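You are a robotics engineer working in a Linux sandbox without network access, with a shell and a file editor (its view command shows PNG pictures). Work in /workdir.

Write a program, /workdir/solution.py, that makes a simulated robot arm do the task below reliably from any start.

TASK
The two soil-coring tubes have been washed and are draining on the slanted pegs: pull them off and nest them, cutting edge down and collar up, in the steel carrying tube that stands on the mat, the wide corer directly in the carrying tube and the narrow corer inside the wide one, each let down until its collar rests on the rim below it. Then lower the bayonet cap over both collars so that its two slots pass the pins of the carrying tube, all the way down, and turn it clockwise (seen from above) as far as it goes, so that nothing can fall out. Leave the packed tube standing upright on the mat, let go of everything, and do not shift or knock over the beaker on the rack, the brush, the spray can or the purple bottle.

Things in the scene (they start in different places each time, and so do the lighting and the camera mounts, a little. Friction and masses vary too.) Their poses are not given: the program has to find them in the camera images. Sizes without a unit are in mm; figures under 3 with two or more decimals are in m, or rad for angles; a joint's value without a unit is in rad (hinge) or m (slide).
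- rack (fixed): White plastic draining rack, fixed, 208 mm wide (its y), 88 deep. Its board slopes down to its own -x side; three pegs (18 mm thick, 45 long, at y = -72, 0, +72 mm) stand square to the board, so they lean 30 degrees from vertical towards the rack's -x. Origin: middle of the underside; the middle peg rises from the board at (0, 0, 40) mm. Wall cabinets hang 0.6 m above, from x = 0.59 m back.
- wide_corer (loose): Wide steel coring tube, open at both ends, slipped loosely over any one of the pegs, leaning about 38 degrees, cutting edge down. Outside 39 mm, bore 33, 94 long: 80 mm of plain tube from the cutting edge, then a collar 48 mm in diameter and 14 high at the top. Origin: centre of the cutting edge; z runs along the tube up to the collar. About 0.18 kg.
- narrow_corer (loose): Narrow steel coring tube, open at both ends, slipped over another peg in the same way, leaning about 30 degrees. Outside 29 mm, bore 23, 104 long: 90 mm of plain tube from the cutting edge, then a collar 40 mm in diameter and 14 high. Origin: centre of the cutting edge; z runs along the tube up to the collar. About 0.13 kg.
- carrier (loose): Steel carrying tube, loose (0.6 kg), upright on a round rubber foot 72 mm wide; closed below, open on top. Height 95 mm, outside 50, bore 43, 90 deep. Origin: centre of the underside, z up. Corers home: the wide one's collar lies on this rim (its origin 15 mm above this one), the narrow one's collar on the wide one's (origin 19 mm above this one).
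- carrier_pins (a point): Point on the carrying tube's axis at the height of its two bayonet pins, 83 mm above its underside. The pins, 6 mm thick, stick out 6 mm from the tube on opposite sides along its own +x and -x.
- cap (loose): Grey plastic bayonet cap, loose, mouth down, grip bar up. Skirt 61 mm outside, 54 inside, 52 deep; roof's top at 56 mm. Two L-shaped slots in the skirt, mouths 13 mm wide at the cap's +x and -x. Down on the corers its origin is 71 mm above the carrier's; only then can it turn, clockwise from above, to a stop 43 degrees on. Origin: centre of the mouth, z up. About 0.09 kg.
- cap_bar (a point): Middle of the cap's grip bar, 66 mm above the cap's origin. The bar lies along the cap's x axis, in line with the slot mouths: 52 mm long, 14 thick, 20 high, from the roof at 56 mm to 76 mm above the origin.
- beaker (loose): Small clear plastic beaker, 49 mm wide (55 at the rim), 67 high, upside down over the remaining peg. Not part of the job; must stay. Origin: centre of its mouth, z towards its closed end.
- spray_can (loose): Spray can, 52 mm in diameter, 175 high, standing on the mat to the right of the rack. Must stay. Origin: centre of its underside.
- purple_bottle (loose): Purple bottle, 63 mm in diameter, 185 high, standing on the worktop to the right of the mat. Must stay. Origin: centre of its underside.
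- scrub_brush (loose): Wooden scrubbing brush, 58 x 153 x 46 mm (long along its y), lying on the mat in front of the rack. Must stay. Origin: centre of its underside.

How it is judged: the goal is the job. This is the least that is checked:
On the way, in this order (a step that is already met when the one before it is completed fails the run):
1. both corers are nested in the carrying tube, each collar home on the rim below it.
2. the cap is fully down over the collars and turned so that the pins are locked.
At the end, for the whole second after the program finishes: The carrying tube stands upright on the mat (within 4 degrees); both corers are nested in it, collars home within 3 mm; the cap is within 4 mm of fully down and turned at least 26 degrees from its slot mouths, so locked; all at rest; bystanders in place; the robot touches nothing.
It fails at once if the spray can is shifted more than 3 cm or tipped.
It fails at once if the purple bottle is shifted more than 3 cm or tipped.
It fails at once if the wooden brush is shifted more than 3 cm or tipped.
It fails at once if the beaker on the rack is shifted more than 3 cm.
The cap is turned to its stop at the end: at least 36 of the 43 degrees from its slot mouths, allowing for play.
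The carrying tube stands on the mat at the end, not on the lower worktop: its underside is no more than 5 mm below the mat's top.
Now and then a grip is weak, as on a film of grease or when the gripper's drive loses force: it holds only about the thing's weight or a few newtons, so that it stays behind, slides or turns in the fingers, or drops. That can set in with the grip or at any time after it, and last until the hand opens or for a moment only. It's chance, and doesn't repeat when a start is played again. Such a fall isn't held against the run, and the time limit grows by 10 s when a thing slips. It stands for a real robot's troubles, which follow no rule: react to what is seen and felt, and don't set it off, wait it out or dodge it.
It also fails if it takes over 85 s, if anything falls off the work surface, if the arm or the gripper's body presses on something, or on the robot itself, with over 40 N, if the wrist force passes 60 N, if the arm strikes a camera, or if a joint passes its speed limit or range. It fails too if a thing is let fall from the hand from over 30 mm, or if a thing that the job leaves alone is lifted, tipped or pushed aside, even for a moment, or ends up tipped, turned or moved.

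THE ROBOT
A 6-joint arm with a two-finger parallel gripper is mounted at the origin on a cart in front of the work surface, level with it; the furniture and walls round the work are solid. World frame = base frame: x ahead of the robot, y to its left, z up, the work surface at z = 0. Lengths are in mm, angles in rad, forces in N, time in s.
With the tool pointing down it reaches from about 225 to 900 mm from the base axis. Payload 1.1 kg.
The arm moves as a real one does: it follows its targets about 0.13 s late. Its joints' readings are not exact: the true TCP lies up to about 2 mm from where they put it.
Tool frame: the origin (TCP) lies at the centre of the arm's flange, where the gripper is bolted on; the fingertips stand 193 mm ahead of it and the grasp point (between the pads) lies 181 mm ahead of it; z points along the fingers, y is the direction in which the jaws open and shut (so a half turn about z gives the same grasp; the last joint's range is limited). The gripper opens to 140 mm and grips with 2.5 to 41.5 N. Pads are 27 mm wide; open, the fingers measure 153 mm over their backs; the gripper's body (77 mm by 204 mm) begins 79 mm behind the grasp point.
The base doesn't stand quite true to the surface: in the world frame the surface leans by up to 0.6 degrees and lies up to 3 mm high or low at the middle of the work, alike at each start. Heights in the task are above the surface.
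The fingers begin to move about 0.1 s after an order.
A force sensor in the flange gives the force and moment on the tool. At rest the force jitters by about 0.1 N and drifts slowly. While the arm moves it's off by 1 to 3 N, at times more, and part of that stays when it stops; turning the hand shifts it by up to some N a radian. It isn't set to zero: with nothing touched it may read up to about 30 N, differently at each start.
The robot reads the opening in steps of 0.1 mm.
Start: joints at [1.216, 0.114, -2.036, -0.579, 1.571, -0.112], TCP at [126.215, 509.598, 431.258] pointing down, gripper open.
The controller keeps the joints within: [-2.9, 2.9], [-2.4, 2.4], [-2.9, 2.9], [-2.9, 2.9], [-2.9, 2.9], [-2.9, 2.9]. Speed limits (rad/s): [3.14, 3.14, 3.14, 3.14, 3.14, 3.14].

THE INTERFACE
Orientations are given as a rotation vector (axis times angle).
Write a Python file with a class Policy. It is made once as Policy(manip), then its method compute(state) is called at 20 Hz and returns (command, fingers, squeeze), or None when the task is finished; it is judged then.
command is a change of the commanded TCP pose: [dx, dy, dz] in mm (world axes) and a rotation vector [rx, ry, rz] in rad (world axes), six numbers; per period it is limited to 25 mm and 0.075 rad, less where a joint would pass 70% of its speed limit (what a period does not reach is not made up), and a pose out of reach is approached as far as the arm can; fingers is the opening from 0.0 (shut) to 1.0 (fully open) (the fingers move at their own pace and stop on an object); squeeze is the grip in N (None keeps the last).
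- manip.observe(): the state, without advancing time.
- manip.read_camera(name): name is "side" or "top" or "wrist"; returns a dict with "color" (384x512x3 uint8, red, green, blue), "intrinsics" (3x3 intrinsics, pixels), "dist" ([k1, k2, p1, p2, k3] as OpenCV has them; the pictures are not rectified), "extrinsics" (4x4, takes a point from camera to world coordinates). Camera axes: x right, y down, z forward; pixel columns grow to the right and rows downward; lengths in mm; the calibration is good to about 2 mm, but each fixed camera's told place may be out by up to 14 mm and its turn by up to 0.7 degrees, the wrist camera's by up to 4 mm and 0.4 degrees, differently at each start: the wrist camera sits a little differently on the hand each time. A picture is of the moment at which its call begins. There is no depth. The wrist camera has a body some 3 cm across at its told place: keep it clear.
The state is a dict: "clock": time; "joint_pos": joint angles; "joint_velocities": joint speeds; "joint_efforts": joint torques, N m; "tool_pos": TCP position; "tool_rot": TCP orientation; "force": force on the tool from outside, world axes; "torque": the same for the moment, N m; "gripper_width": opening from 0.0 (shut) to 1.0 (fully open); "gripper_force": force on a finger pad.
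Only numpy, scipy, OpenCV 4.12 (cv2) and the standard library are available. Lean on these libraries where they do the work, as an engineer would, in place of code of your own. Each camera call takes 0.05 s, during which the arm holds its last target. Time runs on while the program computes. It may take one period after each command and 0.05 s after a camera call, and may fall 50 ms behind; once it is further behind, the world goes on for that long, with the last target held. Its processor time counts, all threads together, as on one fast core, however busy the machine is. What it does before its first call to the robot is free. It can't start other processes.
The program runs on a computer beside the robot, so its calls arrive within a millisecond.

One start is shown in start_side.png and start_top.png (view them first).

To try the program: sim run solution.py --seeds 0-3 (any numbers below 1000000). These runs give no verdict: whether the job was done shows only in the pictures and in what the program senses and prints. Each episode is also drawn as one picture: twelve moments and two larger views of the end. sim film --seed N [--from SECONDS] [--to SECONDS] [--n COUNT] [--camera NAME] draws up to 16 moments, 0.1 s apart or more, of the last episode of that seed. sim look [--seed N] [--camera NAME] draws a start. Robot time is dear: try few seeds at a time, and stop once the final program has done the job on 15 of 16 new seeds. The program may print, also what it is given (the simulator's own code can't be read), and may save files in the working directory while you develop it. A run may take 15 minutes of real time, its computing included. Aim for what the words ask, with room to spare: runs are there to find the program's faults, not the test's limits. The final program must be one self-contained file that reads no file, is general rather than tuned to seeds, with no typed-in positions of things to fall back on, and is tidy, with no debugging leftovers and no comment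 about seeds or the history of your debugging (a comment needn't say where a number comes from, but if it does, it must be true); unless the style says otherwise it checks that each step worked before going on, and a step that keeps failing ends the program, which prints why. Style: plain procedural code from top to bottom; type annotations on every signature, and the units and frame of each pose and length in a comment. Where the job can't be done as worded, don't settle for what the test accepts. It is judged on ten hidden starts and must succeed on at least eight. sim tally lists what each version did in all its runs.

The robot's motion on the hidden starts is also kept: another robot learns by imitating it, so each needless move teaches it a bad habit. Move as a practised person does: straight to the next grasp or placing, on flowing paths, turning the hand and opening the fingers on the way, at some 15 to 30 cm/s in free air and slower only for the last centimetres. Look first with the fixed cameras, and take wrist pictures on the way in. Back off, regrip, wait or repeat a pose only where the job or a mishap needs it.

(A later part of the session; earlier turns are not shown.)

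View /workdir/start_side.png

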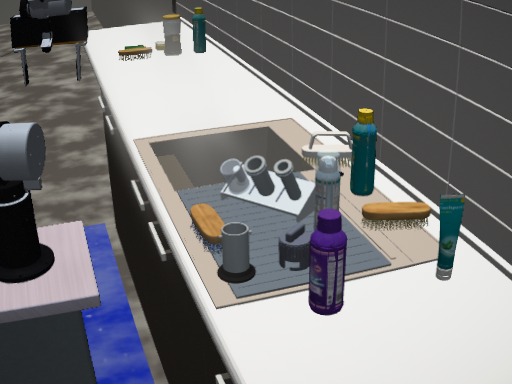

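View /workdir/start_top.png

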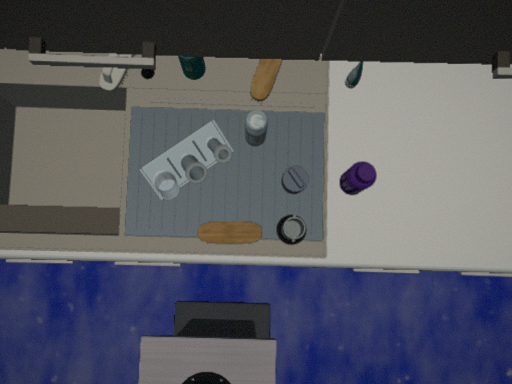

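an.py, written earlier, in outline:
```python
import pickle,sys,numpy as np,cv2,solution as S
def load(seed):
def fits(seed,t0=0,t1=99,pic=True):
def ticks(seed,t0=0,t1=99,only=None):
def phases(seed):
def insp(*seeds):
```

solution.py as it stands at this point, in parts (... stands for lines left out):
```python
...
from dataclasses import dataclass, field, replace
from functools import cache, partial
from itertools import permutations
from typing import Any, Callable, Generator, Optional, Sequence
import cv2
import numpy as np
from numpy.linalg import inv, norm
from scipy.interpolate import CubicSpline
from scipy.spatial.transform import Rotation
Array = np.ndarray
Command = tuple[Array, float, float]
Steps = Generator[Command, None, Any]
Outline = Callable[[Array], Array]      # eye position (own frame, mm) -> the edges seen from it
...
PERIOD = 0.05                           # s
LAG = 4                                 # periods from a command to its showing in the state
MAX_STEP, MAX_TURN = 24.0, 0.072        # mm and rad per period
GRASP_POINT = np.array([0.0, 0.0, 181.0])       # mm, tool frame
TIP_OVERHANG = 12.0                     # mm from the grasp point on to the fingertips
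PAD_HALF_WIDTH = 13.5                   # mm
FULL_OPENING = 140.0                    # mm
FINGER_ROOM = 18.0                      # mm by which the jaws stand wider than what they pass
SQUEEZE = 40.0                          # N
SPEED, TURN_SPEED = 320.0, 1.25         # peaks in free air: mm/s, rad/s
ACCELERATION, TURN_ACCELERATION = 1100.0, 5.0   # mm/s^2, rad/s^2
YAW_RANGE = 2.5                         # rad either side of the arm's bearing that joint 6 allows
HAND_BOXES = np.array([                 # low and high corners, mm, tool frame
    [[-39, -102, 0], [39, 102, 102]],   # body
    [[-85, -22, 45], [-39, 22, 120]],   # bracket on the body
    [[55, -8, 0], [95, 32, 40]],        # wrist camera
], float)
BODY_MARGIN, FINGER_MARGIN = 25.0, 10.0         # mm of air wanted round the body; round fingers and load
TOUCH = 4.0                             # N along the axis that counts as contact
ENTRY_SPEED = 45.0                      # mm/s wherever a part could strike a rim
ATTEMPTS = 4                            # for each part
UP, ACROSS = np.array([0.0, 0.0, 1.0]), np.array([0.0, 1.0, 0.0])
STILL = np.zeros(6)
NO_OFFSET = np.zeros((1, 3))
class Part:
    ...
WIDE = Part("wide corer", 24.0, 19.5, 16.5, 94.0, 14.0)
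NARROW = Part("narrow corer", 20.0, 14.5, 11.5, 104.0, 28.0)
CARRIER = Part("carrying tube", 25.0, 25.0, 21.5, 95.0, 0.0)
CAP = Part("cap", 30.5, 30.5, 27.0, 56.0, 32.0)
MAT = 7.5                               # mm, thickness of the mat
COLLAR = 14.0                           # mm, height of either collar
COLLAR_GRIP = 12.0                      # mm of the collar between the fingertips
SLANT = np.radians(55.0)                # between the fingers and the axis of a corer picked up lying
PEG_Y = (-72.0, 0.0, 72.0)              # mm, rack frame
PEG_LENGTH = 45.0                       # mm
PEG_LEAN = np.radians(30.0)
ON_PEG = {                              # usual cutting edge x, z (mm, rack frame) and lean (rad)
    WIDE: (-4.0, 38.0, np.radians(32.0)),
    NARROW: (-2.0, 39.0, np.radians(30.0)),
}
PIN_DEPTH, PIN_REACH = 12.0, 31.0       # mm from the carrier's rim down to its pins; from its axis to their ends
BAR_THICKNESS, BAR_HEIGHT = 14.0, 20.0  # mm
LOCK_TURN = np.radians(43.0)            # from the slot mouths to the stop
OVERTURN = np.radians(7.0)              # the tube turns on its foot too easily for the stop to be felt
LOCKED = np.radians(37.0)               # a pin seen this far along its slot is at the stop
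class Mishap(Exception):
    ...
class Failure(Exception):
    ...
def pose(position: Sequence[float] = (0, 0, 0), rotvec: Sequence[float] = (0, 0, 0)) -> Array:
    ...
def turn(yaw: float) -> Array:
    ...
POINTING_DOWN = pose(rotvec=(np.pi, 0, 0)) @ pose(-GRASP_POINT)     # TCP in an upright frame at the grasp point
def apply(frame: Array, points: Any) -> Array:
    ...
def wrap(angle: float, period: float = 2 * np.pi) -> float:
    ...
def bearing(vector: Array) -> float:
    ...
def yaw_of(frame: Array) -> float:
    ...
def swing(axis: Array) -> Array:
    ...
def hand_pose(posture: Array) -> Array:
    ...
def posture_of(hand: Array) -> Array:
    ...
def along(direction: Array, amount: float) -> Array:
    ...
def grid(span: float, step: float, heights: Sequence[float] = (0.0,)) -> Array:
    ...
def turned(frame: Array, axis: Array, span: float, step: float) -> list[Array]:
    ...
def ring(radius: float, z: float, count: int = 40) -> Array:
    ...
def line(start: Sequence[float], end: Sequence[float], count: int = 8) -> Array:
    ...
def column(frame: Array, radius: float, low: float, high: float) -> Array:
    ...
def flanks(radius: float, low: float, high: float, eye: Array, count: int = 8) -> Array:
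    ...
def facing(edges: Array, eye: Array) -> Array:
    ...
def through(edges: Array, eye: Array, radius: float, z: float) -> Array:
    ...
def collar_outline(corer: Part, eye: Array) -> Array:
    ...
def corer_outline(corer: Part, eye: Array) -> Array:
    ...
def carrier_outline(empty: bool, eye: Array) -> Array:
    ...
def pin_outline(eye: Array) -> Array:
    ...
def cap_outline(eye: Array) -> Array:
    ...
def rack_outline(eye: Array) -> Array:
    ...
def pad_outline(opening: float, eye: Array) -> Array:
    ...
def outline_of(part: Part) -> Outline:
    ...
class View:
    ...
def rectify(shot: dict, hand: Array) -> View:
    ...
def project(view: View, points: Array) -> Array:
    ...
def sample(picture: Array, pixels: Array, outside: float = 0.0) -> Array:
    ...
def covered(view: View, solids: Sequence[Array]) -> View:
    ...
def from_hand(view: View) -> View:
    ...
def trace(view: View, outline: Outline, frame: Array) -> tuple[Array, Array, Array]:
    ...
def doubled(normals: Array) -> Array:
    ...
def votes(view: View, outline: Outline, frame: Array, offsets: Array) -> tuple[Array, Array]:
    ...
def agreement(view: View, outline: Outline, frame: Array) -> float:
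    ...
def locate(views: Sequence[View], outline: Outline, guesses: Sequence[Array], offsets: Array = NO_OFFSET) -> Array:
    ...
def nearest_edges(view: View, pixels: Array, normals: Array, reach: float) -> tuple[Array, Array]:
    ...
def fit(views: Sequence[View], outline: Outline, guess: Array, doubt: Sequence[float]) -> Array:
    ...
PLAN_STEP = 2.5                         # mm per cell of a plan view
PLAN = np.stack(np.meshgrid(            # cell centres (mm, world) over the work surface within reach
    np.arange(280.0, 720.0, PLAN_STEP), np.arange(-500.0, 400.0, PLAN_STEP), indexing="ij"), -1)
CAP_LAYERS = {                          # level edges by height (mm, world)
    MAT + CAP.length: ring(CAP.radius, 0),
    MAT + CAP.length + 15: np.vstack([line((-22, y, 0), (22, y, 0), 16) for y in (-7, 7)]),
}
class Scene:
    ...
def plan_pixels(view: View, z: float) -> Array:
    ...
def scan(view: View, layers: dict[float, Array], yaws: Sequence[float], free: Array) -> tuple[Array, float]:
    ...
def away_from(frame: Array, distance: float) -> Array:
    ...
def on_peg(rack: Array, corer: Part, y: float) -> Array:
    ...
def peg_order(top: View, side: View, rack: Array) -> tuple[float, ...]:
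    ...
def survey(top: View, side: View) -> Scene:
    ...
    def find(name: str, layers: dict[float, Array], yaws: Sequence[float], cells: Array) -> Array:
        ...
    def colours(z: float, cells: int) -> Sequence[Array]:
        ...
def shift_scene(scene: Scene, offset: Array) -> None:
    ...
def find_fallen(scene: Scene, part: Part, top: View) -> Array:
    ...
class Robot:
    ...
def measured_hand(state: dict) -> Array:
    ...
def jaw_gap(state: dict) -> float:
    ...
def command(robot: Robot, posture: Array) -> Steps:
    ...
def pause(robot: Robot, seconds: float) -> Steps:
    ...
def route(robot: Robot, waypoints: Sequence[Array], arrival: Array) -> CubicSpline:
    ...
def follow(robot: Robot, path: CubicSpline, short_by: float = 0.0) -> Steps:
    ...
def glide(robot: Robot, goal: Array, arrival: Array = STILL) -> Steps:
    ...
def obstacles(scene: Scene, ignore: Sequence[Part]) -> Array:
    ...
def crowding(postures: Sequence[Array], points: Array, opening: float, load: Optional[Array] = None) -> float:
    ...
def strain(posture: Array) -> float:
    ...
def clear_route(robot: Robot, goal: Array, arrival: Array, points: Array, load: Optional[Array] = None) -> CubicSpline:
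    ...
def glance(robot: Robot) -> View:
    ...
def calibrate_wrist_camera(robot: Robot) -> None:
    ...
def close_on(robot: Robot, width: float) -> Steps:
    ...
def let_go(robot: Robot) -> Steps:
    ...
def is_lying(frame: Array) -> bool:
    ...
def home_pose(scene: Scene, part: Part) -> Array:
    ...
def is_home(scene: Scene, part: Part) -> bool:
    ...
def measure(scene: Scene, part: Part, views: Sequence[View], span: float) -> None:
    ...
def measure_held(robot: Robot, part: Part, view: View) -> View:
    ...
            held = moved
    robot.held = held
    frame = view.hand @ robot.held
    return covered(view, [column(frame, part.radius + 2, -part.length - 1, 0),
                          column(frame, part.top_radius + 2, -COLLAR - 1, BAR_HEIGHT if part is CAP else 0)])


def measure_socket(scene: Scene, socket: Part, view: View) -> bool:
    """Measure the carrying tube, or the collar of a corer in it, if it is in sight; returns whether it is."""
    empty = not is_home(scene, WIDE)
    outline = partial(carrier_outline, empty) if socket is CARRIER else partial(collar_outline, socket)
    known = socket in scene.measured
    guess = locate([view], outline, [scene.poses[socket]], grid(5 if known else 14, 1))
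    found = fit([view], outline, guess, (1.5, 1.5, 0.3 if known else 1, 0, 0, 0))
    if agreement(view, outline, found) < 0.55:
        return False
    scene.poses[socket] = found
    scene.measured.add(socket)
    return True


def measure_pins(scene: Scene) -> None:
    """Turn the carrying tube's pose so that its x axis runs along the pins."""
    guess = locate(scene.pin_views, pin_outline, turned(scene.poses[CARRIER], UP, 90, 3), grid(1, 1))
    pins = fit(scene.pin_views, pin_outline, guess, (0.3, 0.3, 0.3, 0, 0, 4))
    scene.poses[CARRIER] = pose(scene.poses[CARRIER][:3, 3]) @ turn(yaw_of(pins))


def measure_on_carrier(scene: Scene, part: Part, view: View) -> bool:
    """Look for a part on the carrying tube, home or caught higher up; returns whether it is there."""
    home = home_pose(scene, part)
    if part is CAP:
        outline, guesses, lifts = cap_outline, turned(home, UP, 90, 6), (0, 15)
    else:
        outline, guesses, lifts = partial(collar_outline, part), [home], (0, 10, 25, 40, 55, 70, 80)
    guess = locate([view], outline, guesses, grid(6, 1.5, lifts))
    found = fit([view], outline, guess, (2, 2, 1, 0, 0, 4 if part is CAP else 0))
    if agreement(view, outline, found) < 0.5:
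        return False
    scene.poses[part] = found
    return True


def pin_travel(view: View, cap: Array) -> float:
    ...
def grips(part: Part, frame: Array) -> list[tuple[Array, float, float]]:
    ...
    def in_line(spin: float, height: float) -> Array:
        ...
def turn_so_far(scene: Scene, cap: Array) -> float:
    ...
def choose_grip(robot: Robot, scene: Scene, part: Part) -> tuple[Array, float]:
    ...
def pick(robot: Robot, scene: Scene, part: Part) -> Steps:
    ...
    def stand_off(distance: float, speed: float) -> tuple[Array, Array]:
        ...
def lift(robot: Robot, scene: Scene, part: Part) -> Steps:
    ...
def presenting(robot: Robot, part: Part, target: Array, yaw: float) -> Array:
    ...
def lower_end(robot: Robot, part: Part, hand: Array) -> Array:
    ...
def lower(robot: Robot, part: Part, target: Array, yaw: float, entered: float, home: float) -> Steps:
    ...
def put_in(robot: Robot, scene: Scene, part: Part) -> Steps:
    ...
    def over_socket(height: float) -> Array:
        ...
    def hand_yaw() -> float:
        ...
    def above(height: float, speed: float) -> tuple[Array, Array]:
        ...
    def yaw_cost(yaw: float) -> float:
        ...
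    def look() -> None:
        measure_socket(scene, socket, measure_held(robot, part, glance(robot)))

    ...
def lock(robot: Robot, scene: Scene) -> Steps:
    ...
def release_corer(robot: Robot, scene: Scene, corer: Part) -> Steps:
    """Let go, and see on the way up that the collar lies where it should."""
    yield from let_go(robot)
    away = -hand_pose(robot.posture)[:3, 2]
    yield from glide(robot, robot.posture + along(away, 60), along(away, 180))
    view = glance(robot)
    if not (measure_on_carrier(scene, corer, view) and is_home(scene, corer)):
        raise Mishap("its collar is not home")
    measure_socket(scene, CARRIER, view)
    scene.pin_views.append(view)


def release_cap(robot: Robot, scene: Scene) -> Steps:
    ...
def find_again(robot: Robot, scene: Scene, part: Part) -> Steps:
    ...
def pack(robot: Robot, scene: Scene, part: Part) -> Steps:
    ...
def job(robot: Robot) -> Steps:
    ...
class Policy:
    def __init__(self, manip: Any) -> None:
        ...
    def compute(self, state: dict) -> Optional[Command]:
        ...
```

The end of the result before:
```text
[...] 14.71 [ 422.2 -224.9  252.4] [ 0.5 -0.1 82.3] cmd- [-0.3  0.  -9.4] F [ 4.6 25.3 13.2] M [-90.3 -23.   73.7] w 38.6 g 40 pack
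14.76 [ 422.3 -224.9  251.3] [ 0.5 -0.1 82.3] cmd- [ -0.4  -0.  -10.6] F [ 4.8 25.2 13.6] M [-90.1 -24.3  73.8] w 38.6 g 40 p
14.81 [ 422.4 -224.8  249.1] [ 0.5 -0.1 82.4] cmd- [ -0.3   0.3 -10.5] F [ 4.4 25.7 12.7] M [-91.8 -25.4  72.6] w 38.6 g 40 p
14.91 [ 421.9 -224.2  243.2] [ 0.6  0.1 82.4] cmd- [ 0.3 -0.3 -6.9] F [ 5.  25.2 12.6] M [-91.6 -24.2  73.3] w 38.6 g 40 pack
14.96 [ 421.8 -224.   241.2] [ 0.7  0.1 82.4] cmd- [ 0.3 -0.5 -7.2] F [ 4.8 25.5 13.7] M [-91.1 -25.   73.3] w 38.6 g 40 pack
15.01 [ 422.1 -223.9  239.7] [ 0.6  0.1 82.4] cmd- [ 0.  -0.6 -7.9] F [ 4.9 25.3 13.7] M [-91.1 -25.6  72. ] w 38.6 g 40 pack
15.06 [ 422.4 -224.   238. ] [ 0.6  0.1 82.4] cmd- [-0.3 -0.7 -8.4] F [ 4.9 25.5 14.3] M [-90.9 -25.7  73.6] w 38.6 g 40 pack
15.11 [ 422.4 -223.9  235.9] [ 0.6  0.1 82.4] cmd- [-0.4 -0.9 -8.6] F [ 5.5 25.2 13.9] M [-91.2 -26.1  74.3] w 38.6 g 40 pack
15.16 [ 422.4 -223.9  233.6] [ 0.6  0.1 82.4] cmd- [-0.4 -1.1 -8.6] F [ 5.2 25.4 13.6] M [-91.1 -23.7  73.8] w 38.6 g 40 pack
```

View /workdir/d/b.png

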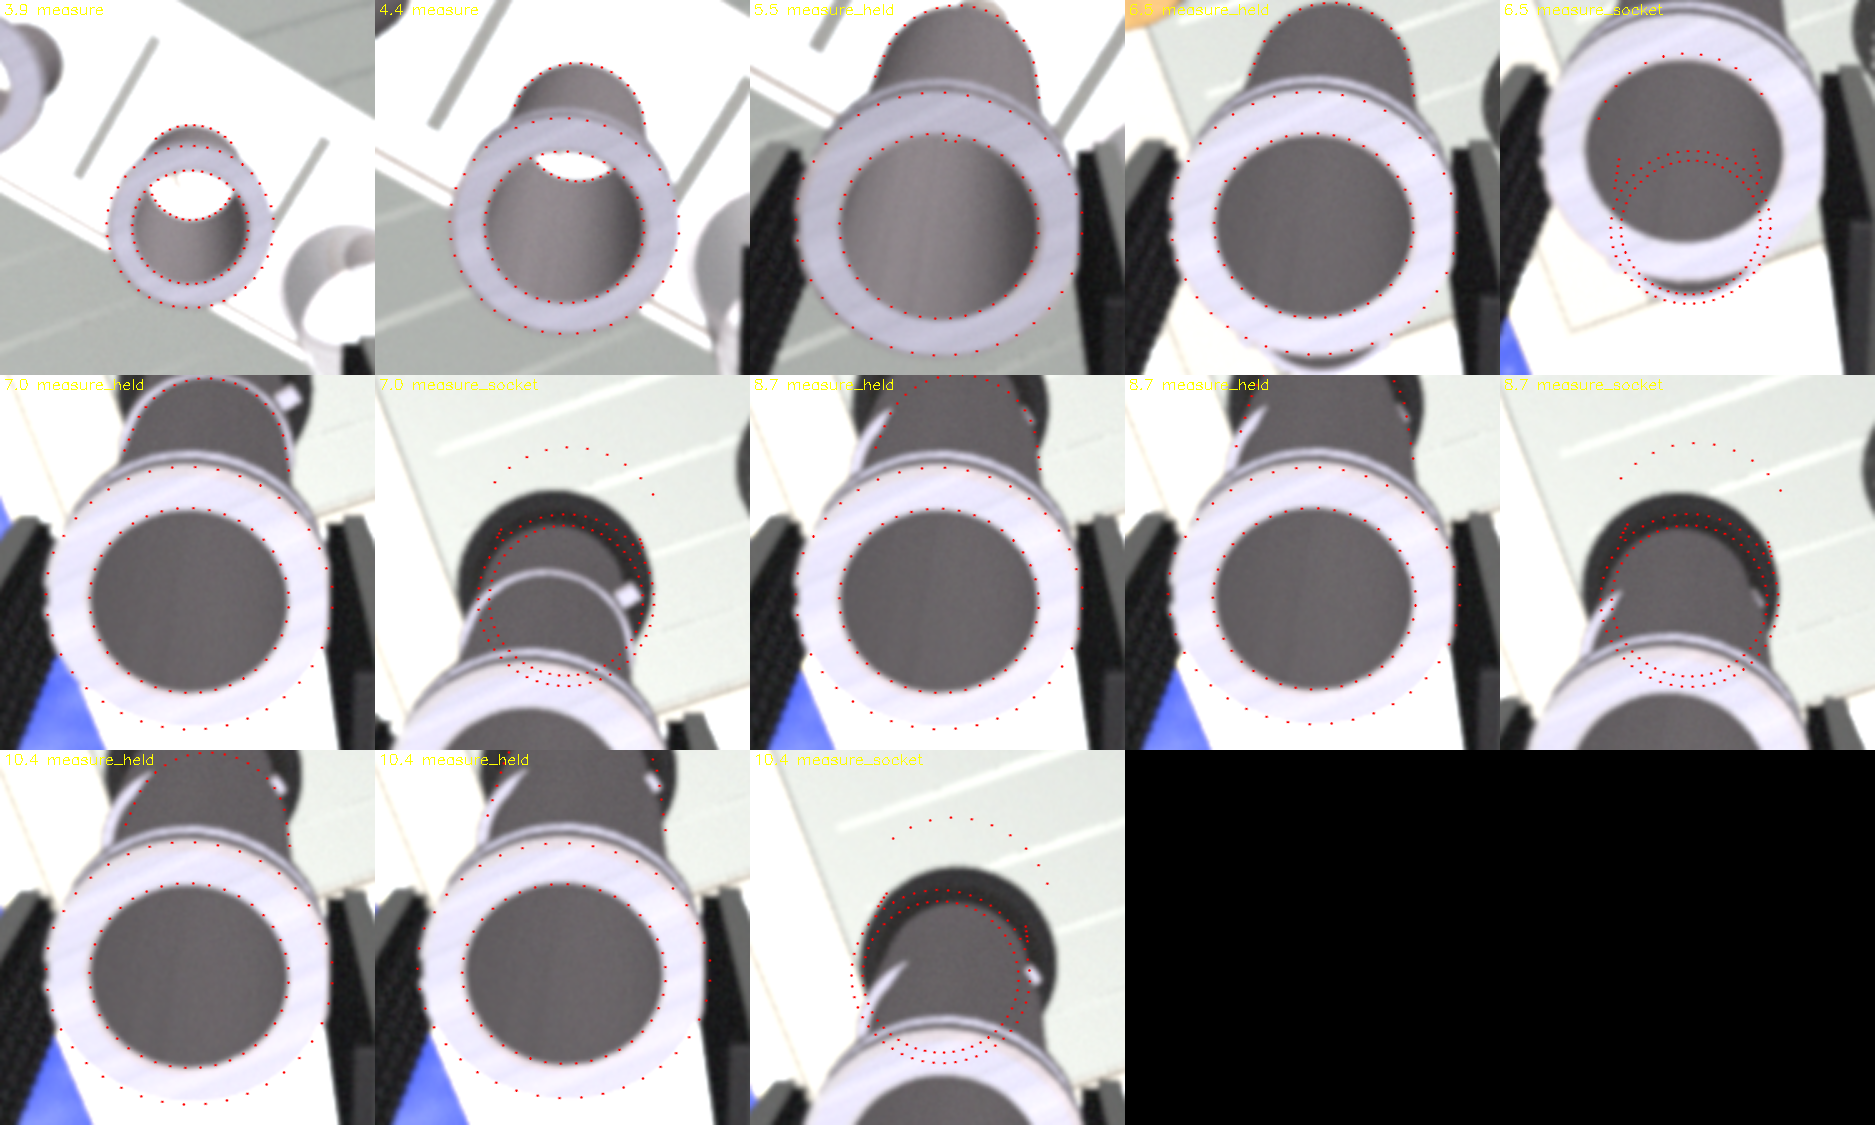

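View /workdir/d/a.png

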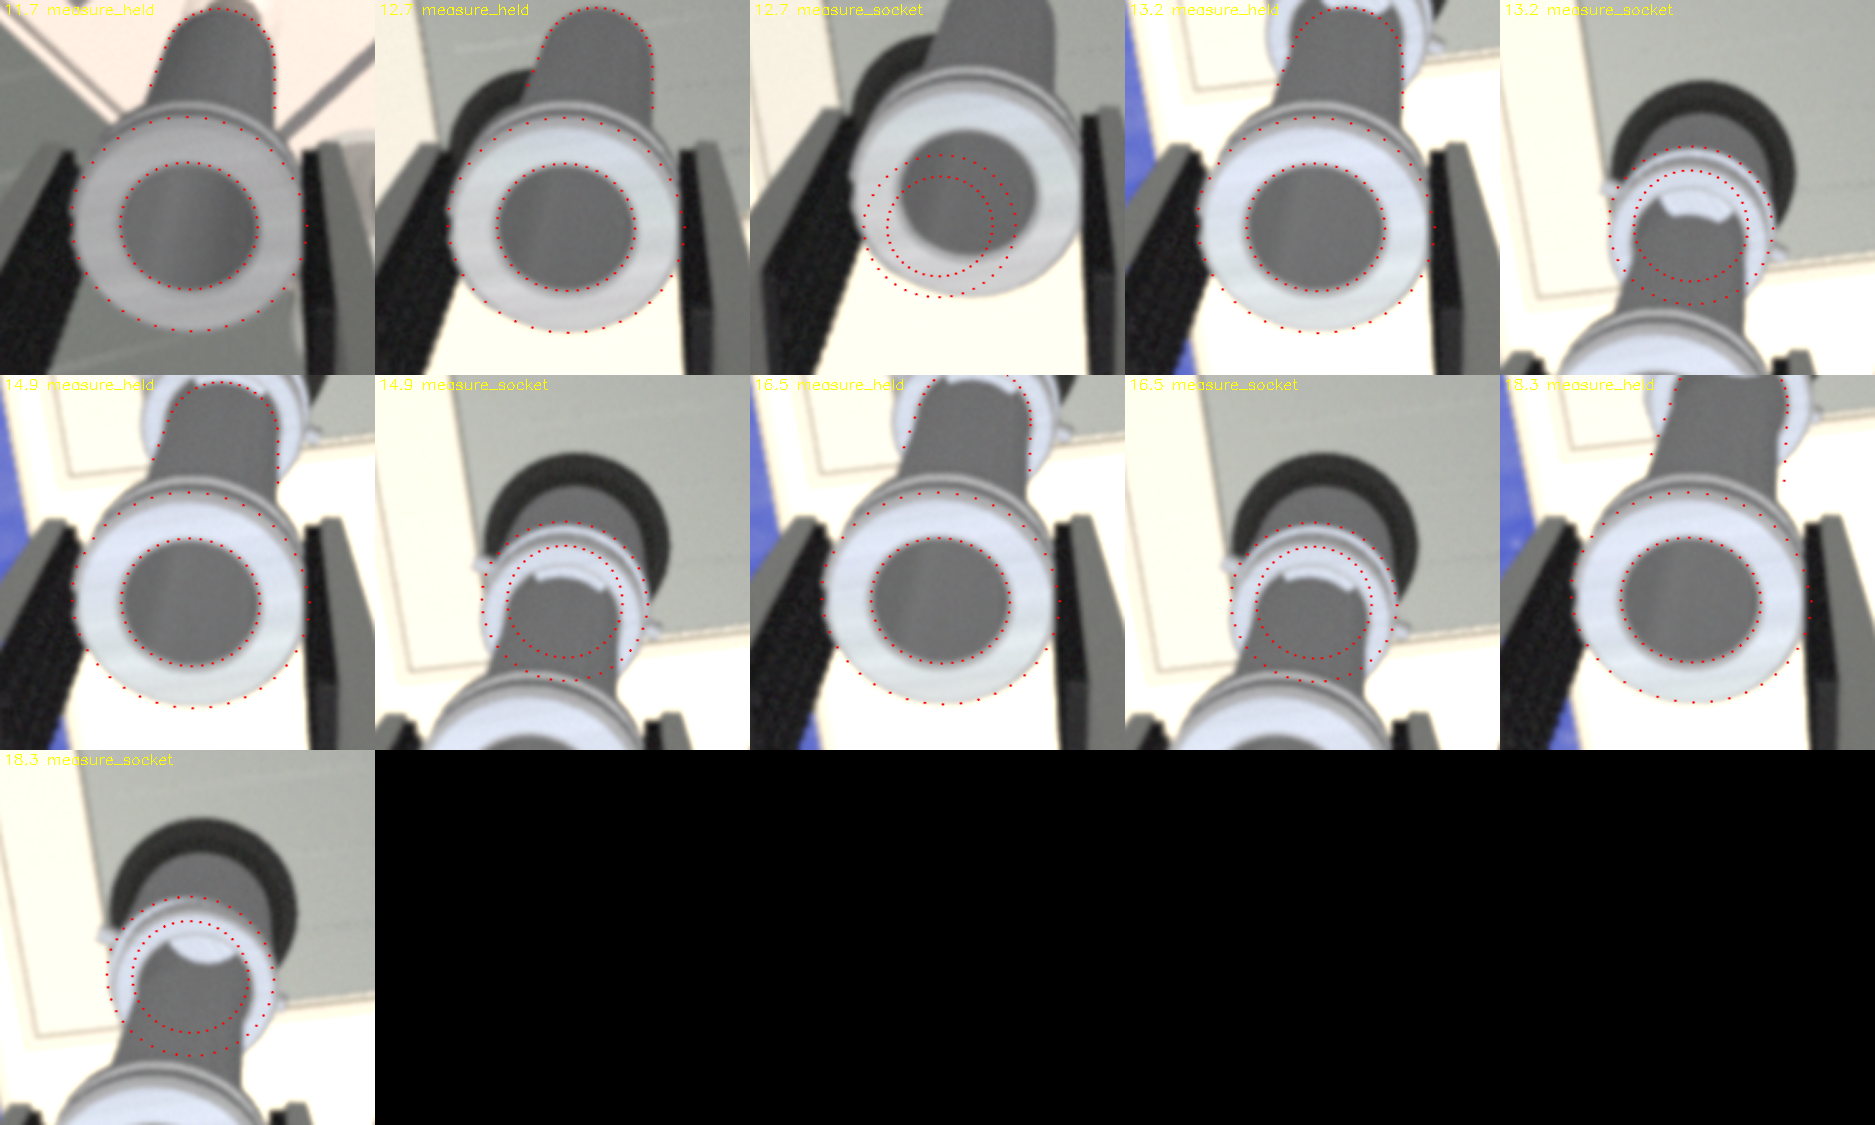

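```bash
cd /workdir; cat > m.py <<'E'
from an import *
ims=[];res=[]
for seed in range(1,12):
    L=load(seed);shots={l[1]:l for l in L if l[0]=='shot'}
    for l in L:
        if l[0]=='inspect':
            v=S.rectify(shots[l[1]][2],shots[l[1]][3]);v.eye=l[2];cap=l[3]
            eye=S.bearing(S.apply(S.inv(cap),v.eye[:3,3]));mouth=eye-S.wrap(eye-.37,np.pi)-.37
            A,Z=np.meshgrid(np.radians(np.arange(-20,60,.5))+mouth,np.arange(12,-12,-.25))
            P=np.dstack([30.5*np.cos(A),30.5*np.sin(A),Z-44]);im=S.sample(v.image,S.project(v,S.apply(cap,P)))
            im=cv2.resize(np.clip(im[...,::-1]*1.4,0,255).astype(np.uint8),None,fx=2.5,fy=2.5)
            for a in (0,15,43): cv2.line(im,((a+20)*5,0),((a+20)*5,10),(0,0,255))
            for z in (0,5): cv2.line(im,(0,(12-z)*10),(15,(12-z)*10),(0,0,255))
            cv2.putText(im,str(seed),(30,20),0,.5,(0,255,255));ims.append(im)
        if l[0]=='fit' and l[1]=='measure_socket':
            i,eye,e=l[5][-1]
            if len(e)==0 or abs(np.hypot(*e[0,:2])-35.4)>.01 or len(l)>6 and l[6]<.75 or not any(x[0]=='fit' and x[1]=='measure_on_carrier' and x[2]==l[2] for x in L): continue
            v=S.rectify(shots[i][2],shots[i][3]);v.eye=eye
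            zs=np.arange(-97,-75,.5);sc=[]
            for z in zs:
                def o(eye): r=S.ring(25,z);return r[S.facing(r,eye)&~S.through(r,eye,27,0)]
                P,px,n=S.trace(v,o,l[4]);sc.append(np.median((S.sample(v.image,(px-n)[None])-S.sample(v.image,(px+n)[None])).mean(2).__abs__()))
            res.append(zs[np.argmax(sc)])
print(res)
while len(ims)%4: ims.append(ims[0]*0)
cv2.imwrite('d/b.png',np.vstack([np.hstack(ims[i:i+4]) for i in range(0,len(ims),4)]))
E
python3 m.py | sed 's/np.float64//g'; python3 an.py fits 8 3 9; cp d/a.png d/c.png; python3 an.py fits 11 3 14; python3 -c "
import cv2,numpy as np
cv2.imwrite('d/a.png',np.vstack([cv2.imread('d/c.png'),cv2.imread('d/a.png')]))"
```

View /workdir/d/b.png

View /workdir/d/a.png

```text
[(-77.0), (-77.0), (-79.0), (-80.5), (-76.5), (-77.0), (-75.5), (-76.0), (-79.0), (-77.5), (-78.5), (-86.0), (-79.0), (-79.0), (-79.0), (-79.5), (-80.0), (-79.0), (-80.5)]
 4.24 measure        n1 [565.6  19.8 125.1] axis [-18.6 -22.8] yaw 52.3 d [ 0.4  0.3 -0.1] score 0.88
 4.74 measure        n2 [566.3  20.4 123.3] axis [-18.6 -22.9] yaw 52.3 d [ 0.7 -0.4 -1.8] score 0.91
 5.89 measure_held   n1 [  0.2   0.  181.3] axis [1.5 0.4] yaw 45.0 d [ 0.8  0.5 -1.1] score 0.93
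 6.59 measure_held   n1 [  0.3   0.  181.1] axis [4.7 0.3] yaw 45.1 d [ 0.1 -0.  -0.2] score 0.96
 6.59 measure_socket n1 [ 537.7 -195.3  102.5] axis [0. 0.] yaw 0.0 d [-0.5  0.4  0. ] score 0.89
 7.19 measure_held   n1 [  0.4   0.1 180.8] axis [5.2 0.3] yaw 45.1 d [ 0.1  0.1 -0.3] score 0.91
 7.19 measure_socket n1 [ 539.1 -193.   102.5] axis [0. 0.] yaw 0.0 d [ 0.4 -0.6  0. ] score 0.84
 3.54 measure        n2 [448.9 107.2 120.6] axis [-25.1 -15.9] yaw 35.2 d [ 0.8 -0.1 -1.7] score 0.69
 4.69 measure_held   n1 [ -1.8  -0.5 182.8] axis [-0.5  0.5] yaw 45.0 d [-0.1  0.   0.1] score 0.73
 4.69 measure_held   n1 [  1.1   0.  178.7] axis [0.9 0.8] yaw 45.0 d [ 0.8  0.6 -1.9] score 0.83
 6.24 measure_held   n1 [  1.1   0.1 178.4] axis [0.9 0.6] yaw 45.0 d [ 1.9  0.6 -4.4] score 0.86
 6.24 measure_socket n1 [ 548.  -226.3  102.6] axis [0. 0.] yaw 0.0 d [-0.5 -0.3  0.1] score 0.83
 6.79 measure_held   n1 [  1.6   0.1 177.1] axis [0.9 0.9] yaw 45.0 d [ 0.5  0.  -1.3] score 0.88
 6.79 measure_socket n1 [ 548.  -224.5  102.6] axis [0. 0.] yaw 0.0 d [-0.  -0.2  0. ] score 0.85
 9.24 measure_on_car n1 [ 547.9 -225.7  117.5] axis [0. 0.] yaw 0.0 d [-0.   0.3  0.9] score 0.85
 9.24 measure_socket n1 [ 548.7 -224.8  102.7] axis [0. 0.] yaw 0.0 d [-0.2 -0.3  0. ] score 0.89
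10.54 measure        n1 [486.2  48.8 139.2] axis [-25.5 -17. ] yaw 35.2 d [-0.2 -0.6  2.7] score 0.63
10.89 measure        n2 [486.2  48.7 139. ] axis [-25.5 -16.9] yaw 35.2 d [ 0.  -0.1 -0.3] score 0.68
11.99 measure_held   n1 [ -1.3   0.2 182.7] axis [0.  0.6] yaw 15.0 d [-0.1 -0.2  0.2] score 0.73
11.99 measure_held   n1 [ -7.   -0.5 192.6] axis [0.2 0.8] yaw 15.0 d [0.1 0.1 0.1] score 0.69
13.04 measure_held   n1 [ -1.6   0.2 183.3] axis [2.4 0.6] yaw 15.0 d [-0.4  0.1  0.5] score 0.85
13.04 measure_socket n1 [ 547.4 -227.9  117.6] axis [0. 0.] yaw 0.0 d [-0.5 -1.2  0. ] score 0.61
13.59 measure_held   n1 [ -1.6   0.2 183. ] axis [2.2 1.1] yaw 15.0 d [ 0.1 -0.  -0.3] score 0.86
13.59 measure_socket n1 [ 549.2 -225.3  117.6] axis [0. 0.] yaw 0.0 d [-0.2 -0.4 -0. ] score 0.78
```

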